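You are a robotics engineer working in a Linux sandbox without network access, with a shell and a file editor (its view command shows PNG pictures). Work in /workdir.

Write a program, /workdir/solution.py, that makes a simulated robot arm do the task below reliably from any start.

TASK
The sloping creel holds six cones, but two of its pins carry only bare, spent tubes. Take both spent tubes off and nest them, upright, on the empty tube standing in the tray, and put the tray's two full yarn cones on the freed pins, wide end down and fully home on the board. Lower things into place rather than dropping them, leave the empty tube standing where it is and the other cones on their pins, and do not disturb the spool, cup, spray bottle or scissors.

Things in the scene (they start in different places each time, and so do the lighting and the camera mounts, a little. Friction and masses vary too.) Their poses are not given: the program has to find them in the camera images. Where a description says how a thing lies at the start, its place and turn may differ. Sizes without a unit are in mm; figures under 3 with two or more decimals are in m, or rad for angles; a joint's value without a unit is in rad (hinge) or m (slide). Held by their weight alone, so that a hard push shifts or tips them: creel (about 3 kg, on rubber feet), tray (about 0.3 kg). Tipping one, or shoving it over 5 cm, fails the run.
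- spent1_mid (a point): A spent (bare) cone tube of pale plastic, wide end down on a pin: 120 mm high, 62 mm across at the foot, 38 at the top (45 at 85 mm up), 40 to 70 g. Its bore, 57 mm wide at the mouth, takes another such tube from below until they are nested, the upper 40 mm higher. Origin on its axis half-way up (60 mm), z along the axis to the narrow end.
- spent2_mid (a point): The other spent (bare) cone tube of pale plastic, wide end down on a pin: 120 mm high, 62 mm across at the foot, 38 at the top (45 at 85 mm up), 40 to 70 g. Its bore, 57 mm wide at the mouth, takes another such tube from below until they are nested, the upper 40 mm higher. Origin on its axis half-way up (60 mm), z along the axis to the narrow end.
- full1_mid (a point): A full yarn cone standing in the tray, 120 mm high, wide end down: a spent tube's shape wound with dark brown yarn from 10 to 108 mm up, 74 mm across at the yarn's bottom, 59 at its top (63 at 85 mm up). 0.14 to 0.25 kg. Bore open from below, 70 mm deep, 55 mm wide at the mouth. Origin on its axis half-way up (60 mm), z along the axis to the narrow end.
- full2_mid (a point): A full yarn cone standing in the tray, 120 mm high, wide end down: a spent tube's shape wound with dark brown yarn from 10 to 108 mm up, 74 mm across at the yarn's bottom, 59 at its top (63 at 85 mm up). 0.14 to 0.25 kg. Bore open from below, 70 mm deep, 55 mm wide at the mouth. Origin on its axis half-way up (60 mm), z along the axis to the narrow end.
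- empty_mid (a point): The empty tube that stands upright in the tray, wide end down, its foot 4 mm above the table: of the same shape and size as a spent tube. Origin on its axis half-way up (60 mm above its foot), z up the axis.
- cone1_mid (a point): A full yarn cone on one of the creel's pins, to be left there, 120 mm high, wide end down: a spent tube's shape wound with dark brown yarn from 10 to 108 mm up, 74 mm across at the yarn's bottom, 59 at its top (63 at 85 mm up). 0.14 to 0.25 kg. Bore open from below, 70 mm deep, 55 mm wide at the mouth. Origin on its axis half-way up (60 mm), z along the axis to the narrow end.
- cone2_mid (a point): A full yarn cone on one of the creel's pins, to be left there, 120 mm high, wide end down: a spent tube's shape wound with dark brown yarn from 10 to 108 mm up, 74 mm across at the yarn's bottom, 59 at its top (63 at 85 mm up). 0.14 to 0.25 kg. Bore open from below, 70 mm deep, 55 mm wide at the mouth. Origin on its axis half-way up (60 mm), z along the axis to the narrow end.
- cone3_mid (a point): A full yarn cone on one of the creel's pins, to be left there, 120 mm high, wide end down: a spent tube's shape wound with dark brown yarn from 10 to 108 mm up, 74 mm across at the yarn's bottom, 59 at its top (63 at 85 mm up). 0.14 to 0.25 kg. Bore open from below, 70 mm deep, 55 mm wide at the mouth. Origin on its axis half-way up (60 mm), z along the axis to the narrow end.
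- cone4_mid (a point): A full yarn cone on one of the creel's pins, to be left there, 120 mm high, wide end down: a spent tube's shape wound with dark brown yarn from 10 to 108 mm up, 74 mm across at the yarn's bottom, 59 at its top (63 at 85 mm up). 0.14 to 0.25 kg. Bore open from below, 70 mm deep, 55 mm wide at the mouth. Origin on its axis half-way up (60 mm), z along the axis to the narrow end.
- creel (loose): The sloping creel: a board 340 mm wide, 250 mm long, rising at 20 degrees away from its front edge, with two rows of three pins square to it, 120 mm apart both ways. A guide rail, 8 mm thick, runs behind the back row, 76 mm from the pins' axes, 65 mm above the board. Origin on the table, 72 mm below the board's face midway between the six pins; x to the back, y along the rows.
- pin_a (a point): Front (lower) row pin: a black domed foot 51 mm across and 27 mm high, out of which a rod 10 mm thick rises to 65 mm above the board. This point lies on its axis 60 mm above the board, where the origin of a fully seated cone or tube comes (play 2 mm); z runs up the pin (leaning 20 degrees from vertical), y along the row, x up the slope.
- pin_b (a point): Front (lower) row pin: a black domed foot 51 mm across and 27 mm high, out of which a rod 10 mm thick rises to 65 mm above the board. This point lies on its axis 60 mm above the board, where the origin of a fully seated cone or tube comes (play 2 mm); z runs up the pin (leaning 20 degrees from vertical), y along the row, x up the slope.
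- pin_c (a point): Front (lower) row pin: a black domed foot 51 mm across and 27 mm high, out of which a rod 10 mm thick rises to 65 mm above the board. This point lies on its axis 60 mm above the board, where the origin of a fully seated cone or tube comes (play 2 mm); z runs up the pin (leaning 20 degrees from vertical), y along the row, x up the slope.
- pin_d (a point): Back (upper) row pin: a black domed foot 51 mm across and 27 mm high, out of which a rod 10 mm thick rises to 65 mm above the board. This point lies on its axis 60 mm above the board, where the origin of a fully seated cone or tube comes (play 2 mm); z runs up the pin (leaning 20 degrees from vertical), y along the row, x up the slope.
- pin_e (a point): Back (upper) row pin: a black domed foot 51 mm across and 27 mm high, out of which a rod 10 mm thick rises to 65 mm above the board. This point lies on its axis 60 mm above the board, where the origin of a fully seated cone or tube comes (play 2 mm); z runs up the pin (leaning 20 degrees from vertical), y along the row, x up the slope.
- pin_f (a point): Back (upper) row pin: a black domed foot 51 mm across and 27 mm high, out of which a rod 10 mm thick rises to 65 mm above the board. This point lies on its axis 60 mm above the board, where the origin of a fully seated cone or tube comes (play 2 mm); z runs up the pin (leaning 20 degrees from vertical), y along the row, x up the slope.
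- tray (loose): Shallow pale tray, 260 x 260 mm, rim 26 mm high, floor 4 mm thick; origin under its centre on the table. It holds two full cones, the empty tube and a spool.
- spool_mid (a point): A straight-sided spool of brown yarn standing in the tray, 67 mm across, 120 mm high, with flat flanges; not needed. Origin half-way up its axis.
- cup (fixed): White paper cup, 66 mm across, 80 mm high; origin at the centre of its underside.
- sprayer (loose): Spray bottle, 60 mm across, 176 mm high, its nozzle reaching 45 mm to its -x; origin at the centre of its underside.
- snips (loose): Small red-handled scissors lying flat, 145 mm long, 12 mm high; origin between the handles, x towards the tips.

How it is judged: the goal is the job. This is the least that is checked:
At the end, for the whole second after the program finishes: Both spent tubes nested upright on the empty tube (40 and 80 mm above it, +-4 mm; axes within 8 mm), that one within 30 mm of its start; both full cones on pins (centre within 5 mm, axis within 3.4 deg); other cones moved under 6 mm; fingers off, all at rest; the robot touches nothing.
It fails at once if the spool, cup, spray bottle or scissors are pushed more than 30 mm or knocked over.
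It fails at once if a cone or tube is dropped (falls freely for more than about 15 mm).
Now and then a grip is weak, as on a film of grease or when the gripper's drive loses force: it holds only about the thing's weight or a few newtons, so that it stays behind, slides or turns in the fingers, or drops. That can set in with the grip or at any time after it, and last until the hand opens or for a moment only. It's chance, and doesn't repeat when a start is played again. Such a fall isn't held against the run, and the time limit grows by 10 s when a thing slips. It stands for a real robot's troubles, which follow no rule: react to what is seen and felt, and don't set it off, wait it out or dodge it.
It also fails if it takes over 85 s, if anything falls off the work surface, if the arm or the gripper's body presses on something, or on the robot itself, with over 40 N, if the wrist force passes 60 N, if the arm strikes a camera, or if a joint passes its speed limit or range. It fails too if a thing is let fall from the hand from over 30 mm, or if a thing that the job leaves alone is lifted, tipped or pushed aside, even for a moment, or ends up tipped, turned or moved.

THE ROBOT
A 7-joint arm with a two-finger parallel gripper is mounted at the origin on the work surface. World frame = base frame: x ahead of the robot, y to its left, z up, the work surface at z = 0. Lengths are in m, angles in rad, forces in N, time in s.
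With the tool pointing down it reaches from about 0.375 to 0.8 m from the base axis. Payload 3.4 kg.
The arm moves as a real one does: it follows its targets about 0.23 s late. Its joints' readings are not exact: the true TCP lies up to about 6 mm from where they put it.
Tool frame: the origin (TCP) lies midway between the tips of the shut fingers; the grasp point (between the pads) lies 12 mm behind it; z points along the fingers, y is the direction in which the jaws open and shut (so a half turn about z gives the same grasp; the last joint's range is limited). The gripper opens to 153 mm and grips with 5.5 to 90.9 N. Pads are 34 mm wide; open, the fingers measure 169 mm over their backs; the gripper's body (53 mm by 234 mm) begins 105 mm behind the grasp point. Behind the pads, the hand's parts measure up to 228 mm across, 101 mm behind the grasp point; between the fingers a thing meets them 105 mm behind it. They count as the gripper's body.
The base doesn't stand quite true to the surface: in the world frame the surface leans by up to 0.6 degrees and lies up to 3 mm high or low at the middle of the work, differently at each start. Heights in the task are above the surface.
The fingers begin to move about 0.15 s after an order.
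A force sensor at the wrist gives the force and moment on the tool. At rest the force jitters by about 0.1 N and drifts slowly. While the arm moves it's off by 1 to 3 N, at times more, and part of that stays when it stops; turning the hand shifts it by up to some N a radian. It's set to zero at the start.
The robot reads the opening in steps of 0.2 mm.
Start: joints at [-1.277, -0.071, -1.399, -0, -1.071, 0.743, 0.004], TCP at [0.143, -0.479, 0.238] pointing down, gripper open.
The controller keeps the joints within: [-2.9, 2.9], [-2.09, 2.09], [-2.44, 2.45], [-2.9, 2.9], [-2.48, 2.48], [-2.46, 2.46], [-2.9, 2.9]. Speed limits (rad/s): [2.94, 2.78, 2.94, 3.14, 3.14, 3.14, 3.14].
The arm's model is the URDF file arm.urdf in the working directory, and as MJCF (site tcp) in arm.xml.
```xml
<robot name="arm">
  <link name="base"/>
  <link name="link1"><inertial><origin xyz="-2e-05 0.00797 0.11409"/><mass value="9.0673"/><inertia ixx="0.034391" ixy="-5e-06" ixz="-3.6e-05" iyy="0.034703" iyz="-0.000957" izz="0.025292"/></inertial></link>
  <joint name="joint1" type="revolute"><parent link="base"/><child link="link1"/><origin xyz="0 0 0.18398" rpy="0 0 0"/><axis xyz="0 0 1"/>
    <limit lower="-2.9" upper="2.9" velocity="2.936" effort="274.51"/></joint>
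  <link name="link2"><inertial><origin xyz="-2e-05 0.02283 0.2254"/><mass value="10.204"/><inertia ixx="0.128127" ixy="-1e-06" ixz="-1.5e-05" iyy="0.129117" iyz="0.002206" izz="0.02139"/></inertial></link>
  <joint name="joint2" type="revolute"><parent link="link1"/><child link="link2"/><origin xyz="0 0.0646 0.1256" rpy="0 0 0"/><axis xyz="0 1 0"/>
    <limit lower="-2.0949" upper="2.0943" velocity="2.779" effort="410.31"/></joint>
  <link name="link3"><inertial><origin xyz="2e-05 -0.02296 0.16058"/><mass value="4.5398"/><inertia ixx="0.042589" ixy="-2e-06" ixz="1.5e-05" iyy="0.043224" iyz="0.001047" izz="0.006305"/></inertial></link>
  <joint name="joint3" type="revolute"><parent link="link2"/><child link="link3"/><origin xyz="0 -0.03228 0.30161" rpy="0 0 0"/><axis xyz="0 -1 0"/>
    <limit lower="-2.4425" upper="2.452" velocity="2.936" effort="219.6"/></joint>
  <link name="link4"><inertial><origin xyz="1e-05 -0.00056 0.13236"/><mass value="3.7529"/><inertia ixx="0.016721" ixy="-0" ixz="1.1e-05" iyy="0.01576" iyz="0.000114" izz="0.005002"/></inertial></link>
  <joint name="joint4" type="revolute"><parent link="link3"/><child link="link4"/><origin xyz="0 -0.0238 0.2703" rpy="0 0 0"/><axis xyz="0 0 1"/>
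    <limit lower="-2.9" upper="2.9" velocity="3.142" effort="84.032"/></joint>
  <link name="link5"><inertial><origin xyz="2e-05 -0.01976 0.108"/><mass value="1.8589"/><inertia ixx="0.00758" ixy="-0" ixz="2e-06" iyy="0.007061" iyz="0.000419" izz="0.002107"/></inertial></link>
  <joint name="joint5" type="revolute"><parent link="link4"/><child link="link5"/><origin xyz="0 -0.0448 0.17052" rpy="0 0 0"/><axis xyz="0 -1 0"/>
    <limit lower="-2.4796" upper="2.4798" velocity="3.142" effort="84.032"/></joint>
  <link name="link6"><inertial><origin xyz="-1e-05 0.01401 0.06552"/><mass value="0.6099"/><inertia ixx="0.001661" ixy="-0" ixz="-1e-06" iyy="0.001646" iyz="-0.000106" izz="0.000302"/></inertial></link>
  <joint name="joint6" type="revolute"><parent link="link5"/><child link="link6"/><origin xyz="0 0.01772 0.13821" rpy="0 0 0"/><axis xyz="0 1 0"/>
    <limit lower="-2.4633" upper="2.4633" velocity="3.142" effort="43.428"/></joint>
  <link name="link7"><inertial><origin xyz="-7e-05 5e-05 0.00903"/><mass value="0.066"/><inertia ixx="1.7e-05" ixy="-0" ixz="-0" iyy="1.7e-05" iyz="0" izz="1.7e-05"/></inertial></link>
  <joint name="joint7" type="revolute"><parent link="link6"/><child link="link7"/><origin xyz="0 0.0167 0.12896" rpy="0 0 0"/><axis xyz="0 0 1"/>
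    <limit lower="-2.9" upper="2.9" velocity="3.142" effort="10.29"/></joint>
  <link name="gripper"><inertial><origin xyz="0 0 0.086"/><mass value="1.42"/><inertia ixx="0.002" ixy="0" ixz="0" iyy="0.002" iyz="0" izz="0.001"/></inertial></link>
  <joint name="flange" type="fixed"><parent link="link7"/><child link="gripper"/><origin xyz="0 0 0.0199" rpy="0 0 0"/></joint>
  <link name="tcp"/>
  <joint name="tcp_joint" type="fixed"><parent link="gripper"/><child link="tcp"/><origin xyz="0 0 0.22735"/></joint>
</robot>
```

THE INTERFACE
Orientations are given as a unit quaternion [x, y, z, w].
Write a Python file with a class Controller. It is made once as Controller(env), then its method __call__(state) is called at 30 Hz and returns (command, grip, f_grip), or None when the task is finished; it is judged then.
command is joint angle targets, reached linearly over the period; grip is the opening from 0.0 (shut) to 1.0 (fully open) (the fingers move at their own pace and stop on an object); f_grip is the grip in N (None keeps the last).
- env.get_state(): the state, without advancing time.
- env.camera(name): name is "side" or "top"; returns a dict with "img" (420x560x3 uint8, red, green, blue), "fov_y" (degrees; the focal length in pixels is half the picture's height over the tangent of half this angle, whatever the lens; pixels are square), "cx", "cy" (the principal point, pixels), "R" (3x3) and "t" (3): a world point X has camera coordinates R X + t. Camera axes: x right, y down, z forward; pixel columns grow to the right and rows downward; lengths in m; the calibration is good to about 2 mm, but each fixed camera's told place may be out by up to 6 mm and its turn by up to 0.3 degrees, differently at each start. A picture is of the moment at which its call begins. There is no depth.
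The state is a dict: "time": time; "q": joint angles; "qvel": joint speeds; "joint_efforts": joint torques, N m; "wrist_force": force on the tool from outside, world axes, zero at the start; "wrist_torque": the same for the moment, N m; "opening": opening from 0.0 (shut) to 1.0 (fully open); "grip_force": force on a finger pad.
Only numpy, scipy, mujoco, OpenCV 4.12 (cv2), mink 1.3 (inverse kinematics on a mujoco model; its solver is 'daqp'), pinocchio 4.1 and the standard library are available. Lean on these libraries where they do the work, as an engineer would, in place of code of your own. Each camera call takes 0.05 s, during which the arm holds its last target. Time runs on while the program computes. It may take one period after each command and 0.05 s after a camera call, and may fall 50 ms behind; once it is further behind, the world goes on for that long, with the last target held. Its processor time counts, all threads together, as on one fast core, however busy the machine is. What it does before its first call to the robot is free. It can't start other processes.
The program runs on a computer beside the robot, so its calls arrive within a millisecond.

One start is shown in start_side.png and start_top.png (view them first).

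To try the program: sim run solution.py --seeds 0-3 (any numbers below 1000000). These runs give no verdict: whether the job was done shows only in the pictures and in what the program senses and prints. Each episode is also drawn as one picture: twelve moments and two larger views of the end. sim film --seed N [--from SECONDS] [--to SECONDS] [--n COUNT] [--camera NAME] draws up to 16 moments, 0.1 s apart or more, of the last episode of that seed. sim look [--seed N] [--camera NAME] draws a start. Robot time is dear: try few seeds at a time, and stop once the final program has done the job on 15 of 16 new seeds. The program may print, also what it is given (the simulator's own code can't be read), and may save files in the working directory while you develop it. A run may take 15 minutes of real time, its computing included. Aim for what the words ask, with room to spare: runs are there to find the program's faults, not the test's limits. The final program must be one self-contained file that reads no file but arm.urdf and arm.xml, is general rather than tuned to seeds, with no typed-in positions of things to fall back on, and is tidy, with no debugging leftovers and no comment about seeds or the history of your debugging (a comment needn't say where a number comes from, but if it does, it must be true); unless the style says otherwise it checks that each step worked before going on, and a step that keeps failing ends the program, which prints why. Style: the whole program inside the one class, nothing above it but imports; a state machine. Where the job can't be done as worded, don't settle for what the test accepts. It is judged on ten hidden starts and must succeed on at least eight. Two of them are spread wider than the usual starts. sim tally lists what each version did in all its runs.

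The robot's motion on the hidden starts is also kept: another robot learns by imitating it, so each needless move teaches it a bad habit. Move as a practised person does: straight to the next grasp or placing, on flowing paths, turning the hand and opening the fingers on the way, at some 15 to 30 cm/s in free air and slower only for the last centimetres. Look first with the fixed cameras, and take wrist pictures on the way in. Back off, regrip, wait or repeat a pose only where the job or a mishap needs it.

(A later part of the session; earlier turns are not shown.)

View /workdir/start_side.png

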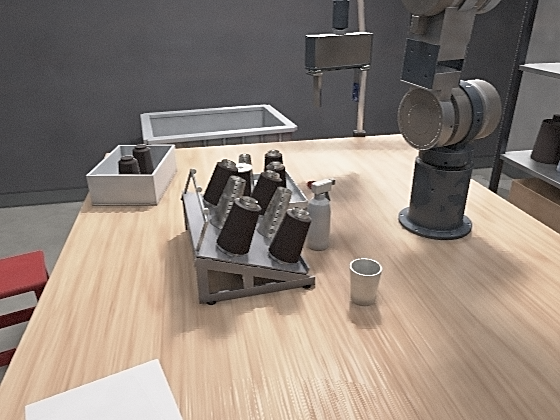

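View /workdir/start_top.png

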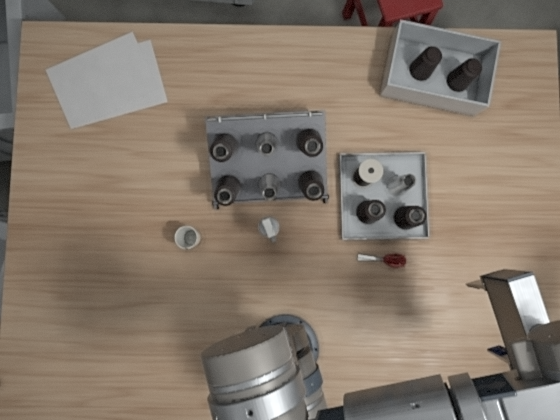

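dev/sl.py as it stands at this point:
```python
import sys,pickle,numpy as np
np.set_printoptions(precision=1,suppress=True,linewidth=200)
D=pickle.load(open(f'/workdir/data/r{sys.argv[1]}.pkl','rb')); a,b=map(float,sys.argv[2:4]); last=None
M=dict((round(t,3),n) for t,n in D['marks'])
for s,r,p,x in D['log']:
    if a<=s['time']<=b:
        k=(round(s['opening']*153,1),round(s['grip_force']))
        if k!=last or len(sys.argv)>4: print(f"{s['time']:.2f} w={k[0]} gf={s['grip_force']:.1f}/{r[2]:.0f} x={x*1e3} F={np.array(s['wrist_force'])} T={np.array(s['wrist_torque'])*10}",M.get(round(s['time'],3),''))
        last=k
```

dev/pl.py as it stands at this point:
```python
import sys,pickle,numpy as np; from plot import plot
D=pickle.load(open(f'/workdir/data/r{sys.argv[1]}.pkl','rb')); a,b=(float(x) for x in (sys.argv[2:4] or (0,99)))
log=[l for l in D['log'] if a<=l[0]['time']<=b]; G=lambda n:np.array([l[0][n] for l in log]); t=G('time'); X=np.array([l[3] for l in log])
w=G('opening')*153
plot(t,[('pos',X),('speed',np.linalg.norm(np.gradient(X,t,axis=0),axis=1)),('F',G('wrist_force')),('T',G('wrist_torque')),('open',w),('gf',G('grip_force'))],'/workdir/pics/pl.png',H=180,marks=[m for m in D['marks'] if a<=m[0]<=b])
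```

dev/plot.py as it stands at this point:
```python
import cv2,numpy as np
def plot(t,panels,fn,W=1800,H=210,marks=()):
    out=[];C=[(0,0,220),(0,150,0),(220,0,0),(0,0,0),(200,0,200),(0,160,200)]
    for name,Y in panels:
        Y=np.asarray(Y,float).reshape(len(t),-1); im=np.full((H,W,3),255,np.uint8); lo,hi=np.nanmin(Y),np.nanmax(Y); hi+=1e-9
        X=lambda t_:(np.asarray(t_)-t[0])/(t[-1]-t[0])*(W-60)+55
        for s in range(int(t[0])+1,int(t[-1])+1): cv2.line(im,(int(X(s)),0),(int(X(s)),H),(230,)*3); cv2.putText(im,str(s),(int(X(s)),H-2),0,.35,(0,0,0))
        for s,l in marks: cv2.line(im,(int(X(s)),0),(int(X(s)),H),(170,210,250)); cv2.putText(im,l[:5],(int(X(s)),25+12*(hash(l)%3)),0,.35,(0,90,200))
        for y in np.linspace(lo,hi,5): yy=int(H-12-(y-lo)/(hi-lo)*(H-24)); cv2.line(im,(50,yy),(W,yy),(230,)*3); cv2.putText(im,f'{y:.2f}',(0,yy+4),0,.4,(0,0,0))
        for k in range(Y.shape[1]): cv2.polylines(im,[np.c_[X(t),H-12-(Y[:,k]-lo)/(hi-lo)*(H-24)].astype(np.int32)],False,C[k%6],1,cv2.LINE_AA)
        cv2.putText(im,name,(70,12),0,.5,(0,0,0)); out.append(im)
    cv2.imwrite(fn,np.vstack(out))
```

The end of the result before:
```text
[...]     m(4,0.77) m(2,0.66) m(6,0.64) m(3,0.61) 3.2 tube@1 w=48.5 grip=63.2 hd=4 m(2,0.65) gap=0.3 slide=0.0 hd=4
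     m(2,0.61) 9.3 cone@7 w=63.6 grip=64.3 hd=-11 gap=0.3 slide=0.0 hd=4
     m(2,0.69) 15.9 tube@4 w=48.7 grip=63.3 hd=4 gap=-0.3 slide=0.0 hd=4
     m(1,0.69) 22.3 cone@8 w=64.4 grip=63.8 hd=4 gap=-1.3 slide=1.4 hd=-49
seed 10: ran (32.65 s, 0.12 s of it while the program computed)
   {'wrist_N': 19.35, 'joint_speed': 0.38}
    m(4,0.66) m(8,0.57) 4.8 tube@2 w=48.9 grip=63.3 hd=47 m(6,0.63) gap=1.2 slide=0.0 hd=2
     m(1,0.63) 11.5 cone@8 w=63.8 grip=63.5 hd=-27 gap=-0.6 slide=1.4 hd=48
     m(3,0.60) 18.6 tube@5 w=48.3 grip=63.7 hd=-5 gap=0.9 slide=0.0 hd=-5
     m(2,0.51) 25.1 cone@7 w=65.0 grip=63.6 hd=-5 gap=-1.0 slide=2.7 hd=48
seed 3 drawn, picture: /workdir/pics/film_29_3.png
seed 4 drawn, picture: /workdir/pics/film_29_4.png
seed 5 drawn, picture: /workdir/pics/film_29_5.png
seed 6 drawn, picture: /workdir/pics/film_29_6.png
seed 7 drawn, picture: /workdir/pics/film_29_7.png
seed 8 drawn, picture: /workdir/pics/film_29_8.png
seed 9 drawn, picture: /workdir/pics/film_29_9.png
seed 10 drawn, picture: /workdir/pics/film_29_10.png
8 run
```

```bash
cd /workdir/dev; python3 sl.py 5 9.5 11; echo; python3 sl.py 6 26 27.4 a;  python3 sl.py 7 22.6 29; python3 pl.py 7; sim film --seed 5 --from 9.7 --to 11.3 --n 12
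```

View /workdir/pics/film_29_5.png

View /workdir/pics/pl.png

```text
9.53 w=64.6 gf=24.3/25 x=[554.9 207.2  67.3] F=[ 0.3 -0.5  2.2] T=[0.1 2.8 0.5] 
9.56 w=64.0 gf=25.1/25 x=[554.9 207.2  67.1] F=[-0.2 -0.7  3.7] T=[-0.3  1.8 -0.2] carry
9.59 w=63.8 gf=25.1/25 x=[554.7 207.2  67.1] F=[-0.2 -0.4  5.9] T=[ 0.3  1.8 -0.1] 
9.72 w=63.6 gf=25.0/25 x=[554.7 207.1  67. ] F=[ 0.9 -0.4  1.9] T=[-0.4 -1.   0.5] 
9.89 w=63.4 gf=25.0/25 x=[553.8 206.8  68.1] F=[ 0.9  0.3 -0.6] T=[ 0.2 -2.7  0.1] 
9.96 w=63.2 gf=25.0/25 x=[552.7 206.4  71.1] F=[ 0.3  0.1 -2. ] T=[ 0.1 -2.   0.2] 
9.99 w=63.0 gf=25.0/25 x=[552.3 206.3  73.5] F=[ 0.7 -0.2 -2.3] T=[ 0.  -1.3  0.1] 
10.03 w=62.7 gf=25.0/25 x=[552.1 206.2  76.6] F=[-0.2 -0.1 -2.3] T=[-0.  -0.7  0.1] 
10.06 w=62.1 gf=25.0/25 x=[551.9 206.1  80.3] F=[ 0.8 -0.8  1.2] T=[-0.2 -1.3 -0.1] 
10.09 w=61.5 gf=25.0/25 x=[552.  206.1  84.8] F=[0.3 0.  1. ] T=[ 0.  -0.9 -0.1] 
10.12 w=60.6 gf=25.0/25 x=[552.2 206.1  90.2] F=[0.7 0.3 1.1] T=[-0.1 -0.6 -0.1] 
10.16 w=59.6 gf=25.0/25 x=[552.2 206.2  96.2] F=[0.  0.2 0.9] T=[ 0.3 -0.7 -0.3] 
10.19 w=58.6 gf=25.0/25 x=[552.2 206.2 103.1] F=[0.8 0.3 0.5] T=[-0.  -0.7 -0.2] 
10.22 w=57.3 gf=24.9/25 x=[552.1 206.2 110.8] F=[ 1.1 -0.1 -0.6] T=[ 0.3 -0.7 -0.1] 
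10.26 w=49.8 gf=1.2/25 x=[551.9 206.1 119.3] F=[ 1.2 -1.7 -0. ] T=[-0.1 -1.6  0.1] 
10.29 w=34.9 gf=0.0/25 x=[551.6 205.9 128.6] F=[-0.5  0.  -2.6] T=[ 0.4 -1.   0.3] 
10.32 w=20.1 gf=0.0/25 x=[550.9 205.3 138.6] F=[ 0.4  1.2 -0. ] T=[ 0.7 -0.8  0.1] 
10.36 w=10.0 gf=0.0/25 x=[550.  204.2 149.2] F=[-0.5  0.7 -0.2] T=[ 0.4 -0.4  0.2] 
10.39 w=5.0 gf=0.0/25 x=[549.2 202.8 160.1] F=[-0.4 -0.4  0.5] T=[0.  0.1 0.1] 
10.43 w=2.5 gf=0.0/25 x=[548.8 201.3 170.4] F=[-0.1  1.2  1.5] T=[ 0.2  0.1 -0.2] 
10.46 w=1.3 gf=0.0/25 x=[548.5 199.9 179.5] F=[-0.   0.9  1.7] T=[-0.1 -0.1  0.1] 
10.49 w=0.6 gf=0.0/25 x=[548.  198.5 187.1] F=[0.3 0.3 1.8] T=[ 0.1 -0.4 -0.1] 
10.53 w=0.4 gf=0.0/25 x=[547.2 197.3 193.1] F=[-0.4 -0.3  2.1] T=[-0.3 -0.1  0.1] 

26.02 w=86.4 gf=0.0/25 x=[612.8  44.3 156.3] F=[-0.2 -0.8  0.4] T=[-0.   4.8 -0.1] 
26.05 w=89.3 gf=0.0/25 x=[612.8  44.3 156.5] F=[-0.1 -0.6  0.3] T=[-0.   4.7 -0.1] 
26.08 w=90.6 gf=0.0/25 x=[612.8  44.3 156.8] F=[-0.2 -0.7  0.2] T=[-0.   4.7 -0.1] 
26.12 w=91.4 gf=0.0/25 x=[612.6  44.3 157. ] F=[ 0.2 -0.6  0. ] T=[ 0.1  4.6 -0.1] 
26.15 w=91.6 gf=0.0/25 x=[612.2  44.3 157.2] F=[ 0.1 -0.8 -0.2] T=[0.1 4.6 0. ] 
26.18 w=91.8 gf=0.0/25 x=[611.7  44.4 157.6] F=[ 0.5 -0.6 -0.6] T=[0.1 4.6 0. ] 
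26.22 w=92.0 gf=0.0/25 x=[611.   44.4 158.3] F=[ 0.7 -0.3 -0.4] T=[0.1 4.8 0.1] 
26.25 w=92.0 gf=0.0/25 x=[610.2  44.4 159.6] F=[ 1.2 -0.8 -0.5] T=[0.  4.8 0.1] 
26.28 w=92.0 gf=0.0/25 x=[609.2  44.5 161.4] F=[ 0.4 -1.2 -0.8] T=[ 0.   4.8 -0. ] 
26.32 w=92.0 gf=0.0/25 x=[608.2  44.5 164. ] F=[-0.1  0.  -1.8] T=[ 0.1  4.8 -0. ] 
26.35 w=92.0 gf=0.0/25 x=[607.   44.6 167.4] F=[ 0.4 -0.3 -2.6] T=[0.1 4.7 0.1] 
26.38 w=92.0 gf=0.0/25 x=[605.7  44.7 171.5] F=[-0.3 -0.1 -1.8] T=[-0.1  4.7  0.1] 
26.42 w=92.0 gf=0.0/25 x=[604.2  44.8 176.3] F=[ 0.5  0.3 -1.5] T=[ 0.1  4.8 -0. ] 
26.45 w=92.0 gf=0.0/25 x=[602.6  45.  181.9] F=[ 0.4 -0.7 -1.4] T=[0.1 4.9 0.1] 
26.48 w=92.0 gf=0.0/25 x=[600.9  45.1 188.1] F=[-0.4 -1.2 -0.7] T=[ 0.1  4.9 -0.1] 
26.52 w=92.0 gf=0.0/25 x=[599.3  45.3 194.6] F=[-0.2 -0.9  0.4] T=[-0.1  4.9 -0. ] 
26.55 w=92.0 gf=0.0/25 x=[597.7  45.5 201.3] F=[-0.6 -1.2  0.2] T=[ 0.1  4.7 -0. ] 
26.58 w=92.0 gf=0.0/25 x=[596.   45.7 207.9] F=[ 1.1 -0.4  1. ] T=[0.2 4.6 0. ] 
26.62 w=92.0 gf=0.0/25 x=[594.4  45.9 214.2] F=[-0.3 -0.3  0.7] T=[ 0.1  4.7 -0.1] 
26.65 w=92.0 gf=0.0/25 x=[592.8  46.1 220.1] F=[ 0.5  0.1 -0. ] T=[ 0.3  4.6 -0. ] 
26.68 w=92.0 gf=0.0/25 x=[591.1  46.2 225.4] F=[-0.2  0.3  1.1] T=[0.2 4.6 0.1] 
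26.72 w=92.0 gf=0.0/25 x=[589.5  46.2 230.1] F=[0.3 0.1 1.1] T=[ 0.1  4.6 -0. ] 
26.75 w=92.0 gf=0.0/25 x=[587.9  46.2 234.2] F=[0.5 0.2 1.2] T=[0.1 4.7 0.1] 
26.78 w=92.0 gf=0.0/25 x=[586.4  46.1 237.8] F=[0.3 0.6 1.8] T=[0.2 4.7 0. ] 
26.82 w=92.0 gf=0.0/25 x=[585.   46.1 240.7] F=[ 0.1 -0.1  1.1] T=[ 0.2  5.  -0.1] 
26.85 w=92.0 gf=0.0/25 x=[583.8  46.1 243.2] F=[-0.7 -0.9  1.6] T=[ 0.1  4.9 -0.1] 
26.88 w=92.0 gf=0.0/25 x=[582.8  46.1 245.1] F=[ 0.3 -0.7  0.8] T=[-0.1  4.8 -0. ] 
26.92 w=92.0 gf=0.0/25 x=[581.9  46.  246.7] F=[-0.1 -0.7  0.5] T=[0.  4.8 0. ] 
26.95 w=92.0 gf=0.0/25 x=[581.1  46.  247.8] F=[ 0.5 -0.6  0. ] T=[0.1 4.7 0.1] 
26.98 w=92.0 gf=0.0/25 x=[580.5  45.9 248.5] F=[-0.  -0.5  0.2] T=[0.1 4.7 0.2] 
27.02 w=92.0 gf=0.0/25 x=[580.   45.9 249. ] F=[ 0.3 -0.5  0.1] T=[ 0.1  4.7 -0. ] 
27.05 w=92.0 gf=0.0/25 x=[579.5  45.9 249.3] F=[ 0.2 -0.6  0.4] T=[-0.1  4.8 -0.1] 
22.61 w=71.5 gf=0.0/25 x=[391.1 336.1  67.7] F=[ 0.1 -0.2  0.4] T=[ 0.2 -0.1  0. ] 
22.64 w=64.4 gf=17.9/25 x=[391.3 336.1  67.5] F=[ 1.6 -0.3  1.8] T=[0.5 1.  0.2] 
22.68 w=63.8 gf=25.0/25 x=[391.2 336.   67.3] F=[-0.5  0.4  3.7] T=[ 1.9  2.8 -0.1] carry
27.27 w=64.6 gf=0.0/25 x=[ 652.6 -196.4  155.3] F=[ 0.9 -0.4 -0.1] T=[-0.1  3.9  0.1] 
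27.31 w=68.6 gf=0.0/25 x=[ 651.6 -195.9  155. ] F=[-0.1 -0.2 -0.2] T=[0.4 5.  0. ] choose
27.34 w=74.2 gf=0.0/25 x=[ 650.9 -195.6  154.9] F=[-0.4  0.6 -0.3] T=[0.6 5.3 0.1] withdraw
27.38 w=80.9 gf=0.0/25 x=[ 650.6 -195.5  155. ] F=[-0.2  0.2 -0.4] T=[0.5 4.9 0.1] 
27.41 w=86.4 gf=0.0/25 x=[ 650.6 -195.5  155.3] F=[ 0.  0. -0.] T=[0.3 4.7 0. ] 
27.44 w=89.3 gf=0.0/25 x=[ 650.7 -195.5  155.6] F=[ 0.   0.1 -0.3] T=[0.3 4.6 0.1] 
27.48 w=90.6 gf=0.0/25 x=[ 650.6 -195.5  155.9] F=[-0.2  0.1 -0. ] T=[0.3 4.7 0. ] 
27.51 w=91.4 gf=0.0/25 x=[ 650.5 -195.4  156.1] F=[-0.2  0.2 -0.1] T=[0.4 4.6 0.1] 
27.54 w=91.6 gf=0.0/25 x=[ 650.2 -195.3  156.4] F=[-0.  -0.  -0.4] T=[ 0.3  4.6 -0. ] 
27.57 w=91.8 gf=0.0/25 x=[ 649.8 -195.1  156.8] F=[-0.2 -0.1 -0.7] T=[0.2 4.7 0. ] 
27.61 w=92.0 gf=0.0/25 x=[ 649.2 -194.9  157.5] F=[ 0.1 -0.  -0.5] T=[0.4 4.8 0.1] 
picture: /workdir/dev/pics/part_0_5.png
```

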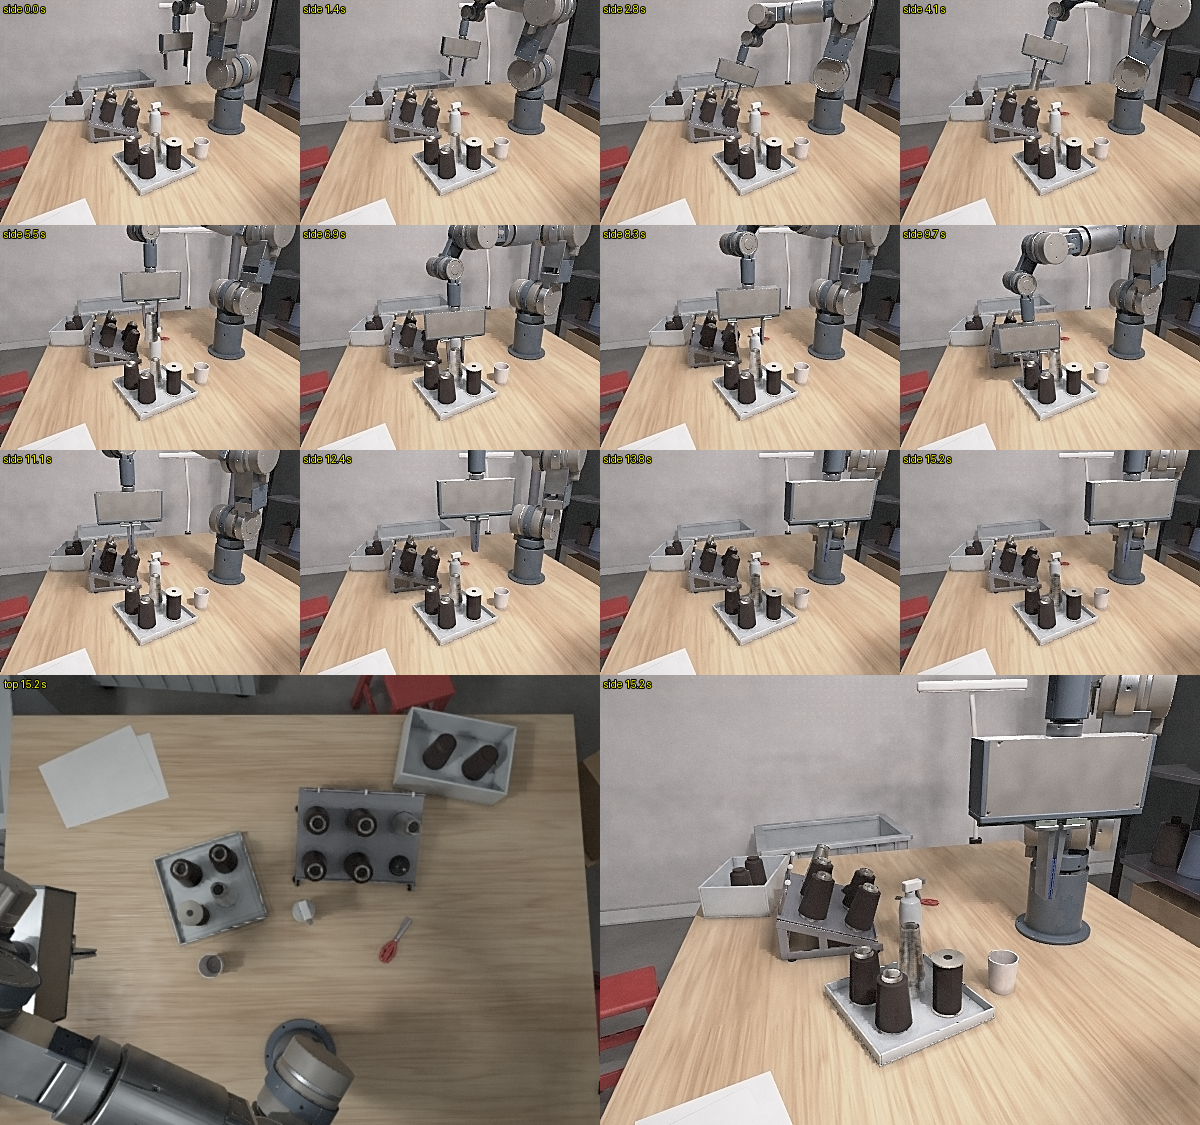

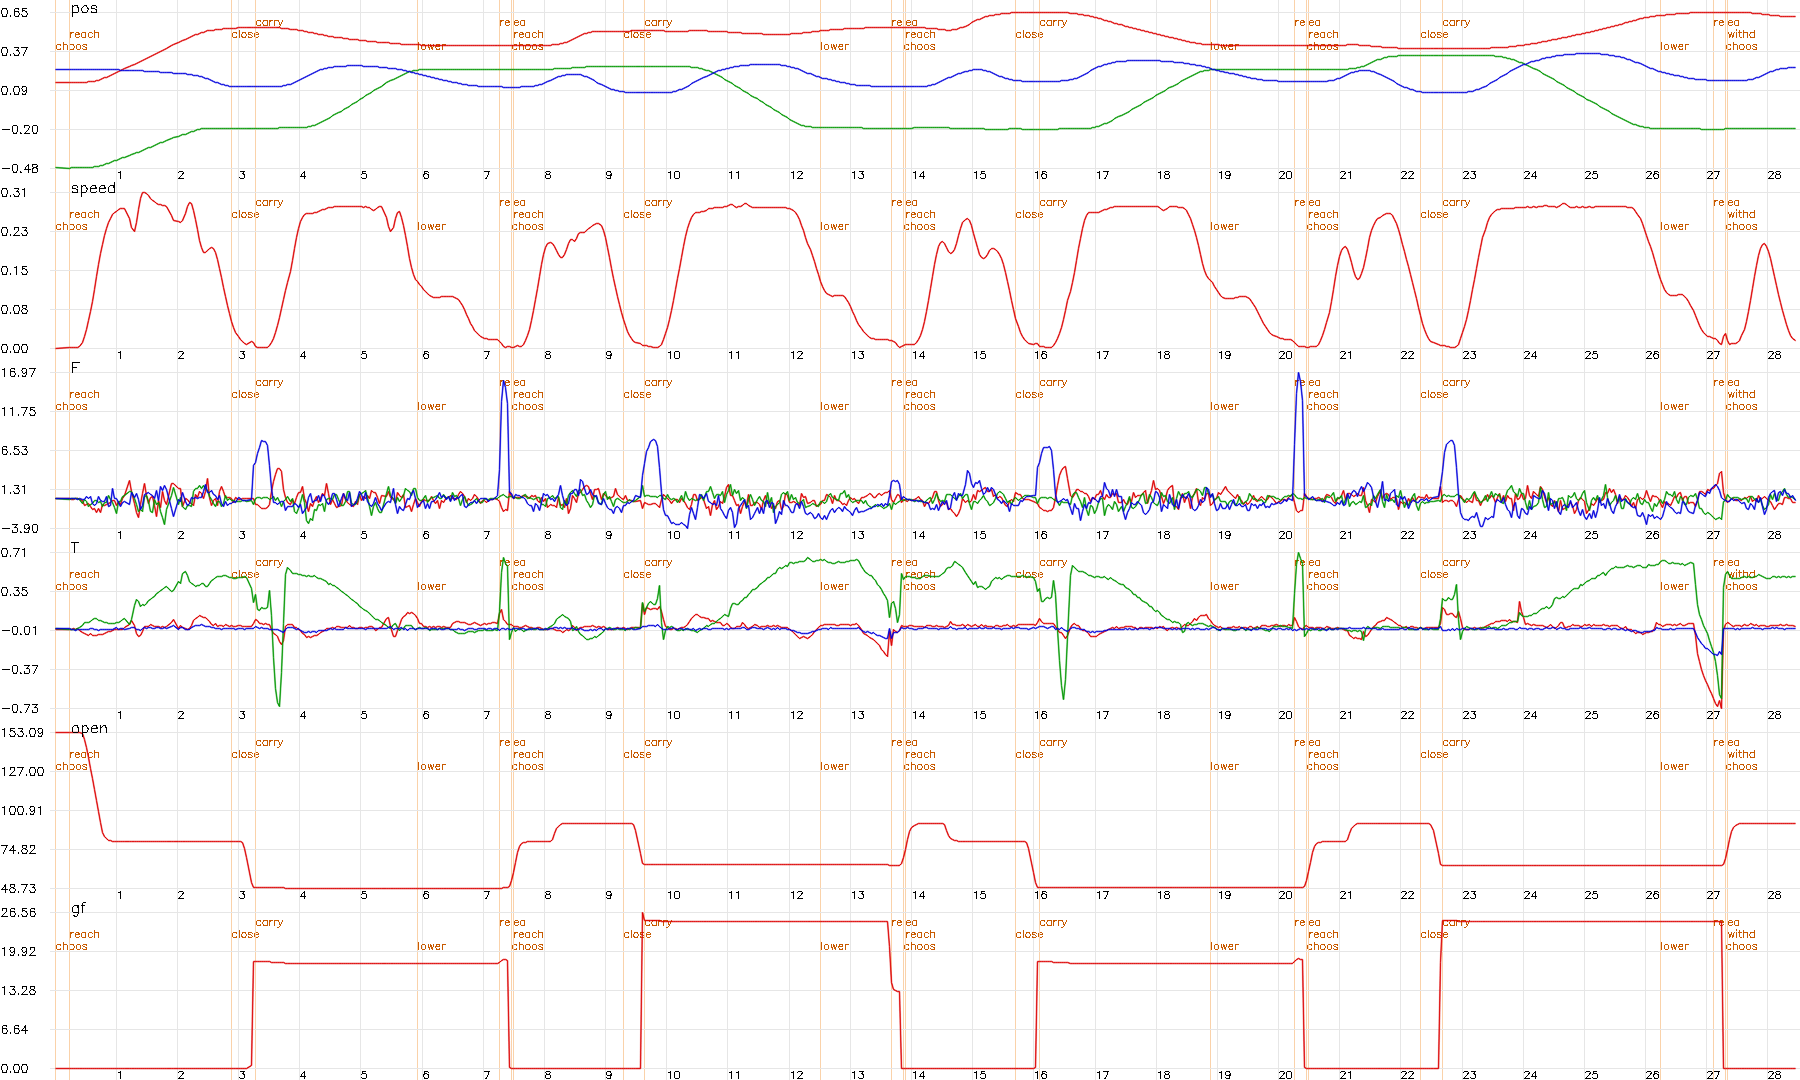

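```bash
cd /workdir/dev; python3 sl.py 7 23.6 24.1 a; python3 sl.py 7 20.1 20.2 a; python3 sl.py 7 26.5 27.3 a; python3 - <<'E'
import pickle,numpy as np
from plot import plot
D=pickle.load(open('/workdir/data/r7.pkl','rb')); log=D['log']; t=np.array([l[0]['time'] for l in log]); P=np.array([l[2][:3] for l in log]); X=np.array([l[3] for l in log])
E=[]
for i in range(len(t)):
    k=np.linspace(max(0,i-16),i,300); C=np.c_[[np.interp(k,np.arange(len(t)),c) for c in P.T]].T
    d=X[i]-C; E.append(d[np.argmin((d**2).sum(1))])
plot(t,[('pos',X),('cross err',np.clip(np.array(E)*1e3,-6,6)),('q5,6',np.array([l[0]['q'] for l in log]))],'../pics/pl.png',H=300,marks=D['marks'])
E
cd ..; sim film --seed 7 --from 23.5 --to 24.3 --n 9
```

View /workdir/pics/pl.png

```text
23.61 w=63.8 gf=24.9/25 x=[394.6 329.9 175.4] F=[ 0.7  0.6 -0.3] T=[ 0.7  0.2 -0. ] 
23.64 w=63.8 gf=24.9/25 x=[395.5 327.7 184.2] F=[-0.3 -0.5 -0.5] T=[ 0.8  0.3 -0. ] 
23.68 w=63.8 gf=24.9/25 x=[396.5 325.1 193. ] F=[ 0.4 -0.7  0.2] T=[0.8 0.4 0. ] 
23.71 w=63.8 gf=24.9/25 x=[397.6 322.  201.5] F=[-0.4  0.3 -0.8] T=[ 0.8  0.4 -0. ] 
23.74 w=63.8 gf=24.9/25 x=[398.9 318.6 209.9] F=[ 0.4  1.1 -1.5] T=[ 0.7  0.4 -0. ] 
23.77 w=63.8 gf=24.9/25 x=[400.3 314.7 218.2] F=[ 0.1  1.4 -1.7] T=[0.9 0.6 0. ] 
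23.81 w=63.8 gf=24.9/25 x=[401.8 310.3 226.1] F=[ 0.   1.7 -2.5] T=[0.7 0.6 0. ] 
23.84 w=63.8 gf=24.9/25 x=[403.4 305.6 233.9] F=[-1.5  1.  -1. ] T=[0.7 0.7 0. ] 
23.88 w=63.8 gf=24.9/25 x=[405.2 300.5 241.4] F=[ 0.7  0.6 -0.5] T=[ 0.7  0.7 -0.1] 
23.91 w=63.8 gf=24.9/25 x=[407.1 295.1 248.6] F=[-0.   0.3 -2.3] T=[ 0.6  0.7 -0. ] 
23.94 w=63.8 gf=24.9/25 x=[409.1 289.3 255.5] F=[ 0.   1.4 -2.6] T=[2.6 1.5 0.1] 
23.98 w=63.8 gf=24.9/25 x=[411.2 283.3 262.1] F=[ 0.7  0.7 -1.4] T=[1.6 1.2 0. ] 
24.01 w=63.8 gf=24.9/25 x=[413.3 276.9 268.5] F=[-0.1  0.7 -1.5] T=[1.  1.2 0.1] 
24.04 w=63.8 gf=24.9/25 x=[415.6 270.2 274.5] F=[ 0.1 -0.5 -1.9] T=[0.5 1.2 0. ] 
24.07 w=63.8 gf=24.9/25 x=[417.9 263.3 280.2] F=[ 1.8 -1.4 -2.1] T=[ 0.5  1.1 -0. ] 
20.12 w=48.9 gf=17.9/18 x=[413.  238.4 149.6] F=[-0.3  0.3 -0.4] T=[0.2 0.2 0. ] 
20.16 w=48.9 gf=17.9/18 x=[413.  238.4 149.1] F=[0.2 0.4 0.1] T=[ 0.5  0.2 -0. ] 
20.19 w=48.9 gf=17.9/18 x=[413.  238.3 148.5] F=[ 0.5  0.3 -0.1] T=[0.4 0.1 0. ] 
26.51 w=63.8 gf=24.9/25 x=[ 638.7 -195.1  192.5] F=[ 0.2 -0.2 -1.9] T=[0.4 6.  0.1] 
26.54 w=63.8 gf=24.9/25 x=[ 640.  -195.2  189.2] F=[ 0.7 -0.7 -1.8] T=[0.4 6.1 0. ] 
26.57 w=63.8 gf=24.9/25 x=[ 641.1 -195.3  185.9] F=[ 0.9  0.3 -1.9] T=[0.5 5.9 0. ] 
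26.61 w=63.8 gf=24.9/25 x=[ 642.2 -195.3  182.6] F=[-0.2  0.1 -0.4] T=[0.3 6.  0. ] 
26.64 w=63.8 gf=24.9/25 x=[ 643.3 -195.4  179.3] F=[ 0.3 -0.8 -0.5] T=[0.3 5.9 0.1] 
26.68 w=63.8 gf=24.9/25 x=[ 644.2 -195.4  176.1] F=[ 0.3 -0.8 -1.2] T=[0.4 5.9 0. ] 
26.71 w=63.8 gf=24.9/25 x=[ 645.1 -195.4  173. ] F=[-0.7  0.2 -1.6] T=[0.5 6.1 0. ] 
26.74 w=63.8 gf=24.9/25 x=[ 645.8 -195.4  170.2] F=[-0.4  0.5 -1.9] T=[0.5 6.1 0.1] 
26.77 w=63.8 gf=24.9/25 x=[ 646.6 -195.4  167.7] F=[-0.4  0.4 -1.9] T=[0.5 6.  0. ] 
26.81 w=63.8 gf=24.9/25 x=[ 647.3 -195.5  165.5] F=[-1.1  0.7 -0.9] T=[-0.6  4.1 -0.3] 
26.84 w=63.8 gf=25.0/25 x=[ 648.3 -195.7  163.8] F=[-0.2 -0.1 -0.2] T=[-2.2  2.3 -0.8] 
26.88 w=63.8 gf=25.0/25 x=[ 649.3 -195.9  162.5] F=[ 1.  -1.3  0.9] T=[-3.   1.3 -1.1] 
26.91 w=63.8 gf=25.0/25 x=[ 650.  -196.1  161.4] F=[ 1.  -1.2  0.8] T=[-3.7  0.9 -1.3] 
26.94 w=63.8 gf=25.0/25 x=[ 650.7 -196.2  160.5] F=[ 0.8 -1.9  0.4] T=[-4.3  0.4 -1.5] 
26.98 w=63.8 gf=25.0/25 x=[ 651.2 -196.3  159.7] F=[ 0.6 -2.1  0.3] T=[-4.7 -0.  -1.8] 
27.01 w=63.8 gf=25.0/25 x=[ 651.6 -196.4  159. ] F=[ 1.2 -1.8  0.9] T=[-5.1 -0.5 -1.8] 
27.04 w=63.8 gf=25.0/25 x=[ 652.  -196.5  158.3] F=[ 1.1 -2.   0.7] T=[-5.6 -1.  -2. ] 
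27.07 w=63.8 gf=25.0/25 x=[ 652.3 -196.5  157.7] F=[ 1.4 -2.2  1.4] T=[-6.  -1.6 -2.1] 
27.11 w=63.8 gf=25.0/25 x=[ 652.5 -196.6  157.1] F=[ 1.4 -2.5  1.7] T=[-6.4 -2.2 -2.3] release
27.14 w=63.8 gf=25.0/25 x=[ 652.7 -196.6  156.5] F=[ 1.7 -2.8  2. ] T=[-6.9 -3.  -2.4] 
27.18 w=63.8 gf=25.0/25 x=[ 652.9 -196.6  155.9] F=[ 2.1 -2.7  1.6] T=[-7.1 -4.3 -2.5] 
27.21 w=63.8 gf=25.0/25 x=[ 652.9 -196.5  155.5] F=[ 3.3 -2.5  1.1] T=[-6.6 -6.1 -2.1] 
27.24 w=63.8 gf=24.9/25 x=[ 652.8 -196.5  155.4] F=[ 3.6 -2.7  0.1] T=[-7.3 -6.4 -2.4] 
27.27 w=64.6 gf=0.0/25 x=[ 652.6 -196.4  155.3] F=[ 0.9 -0.4 -0.1] T=[-0.1  3.9  0.1] 
picture: /workdir/pics/part_0_7.png
```

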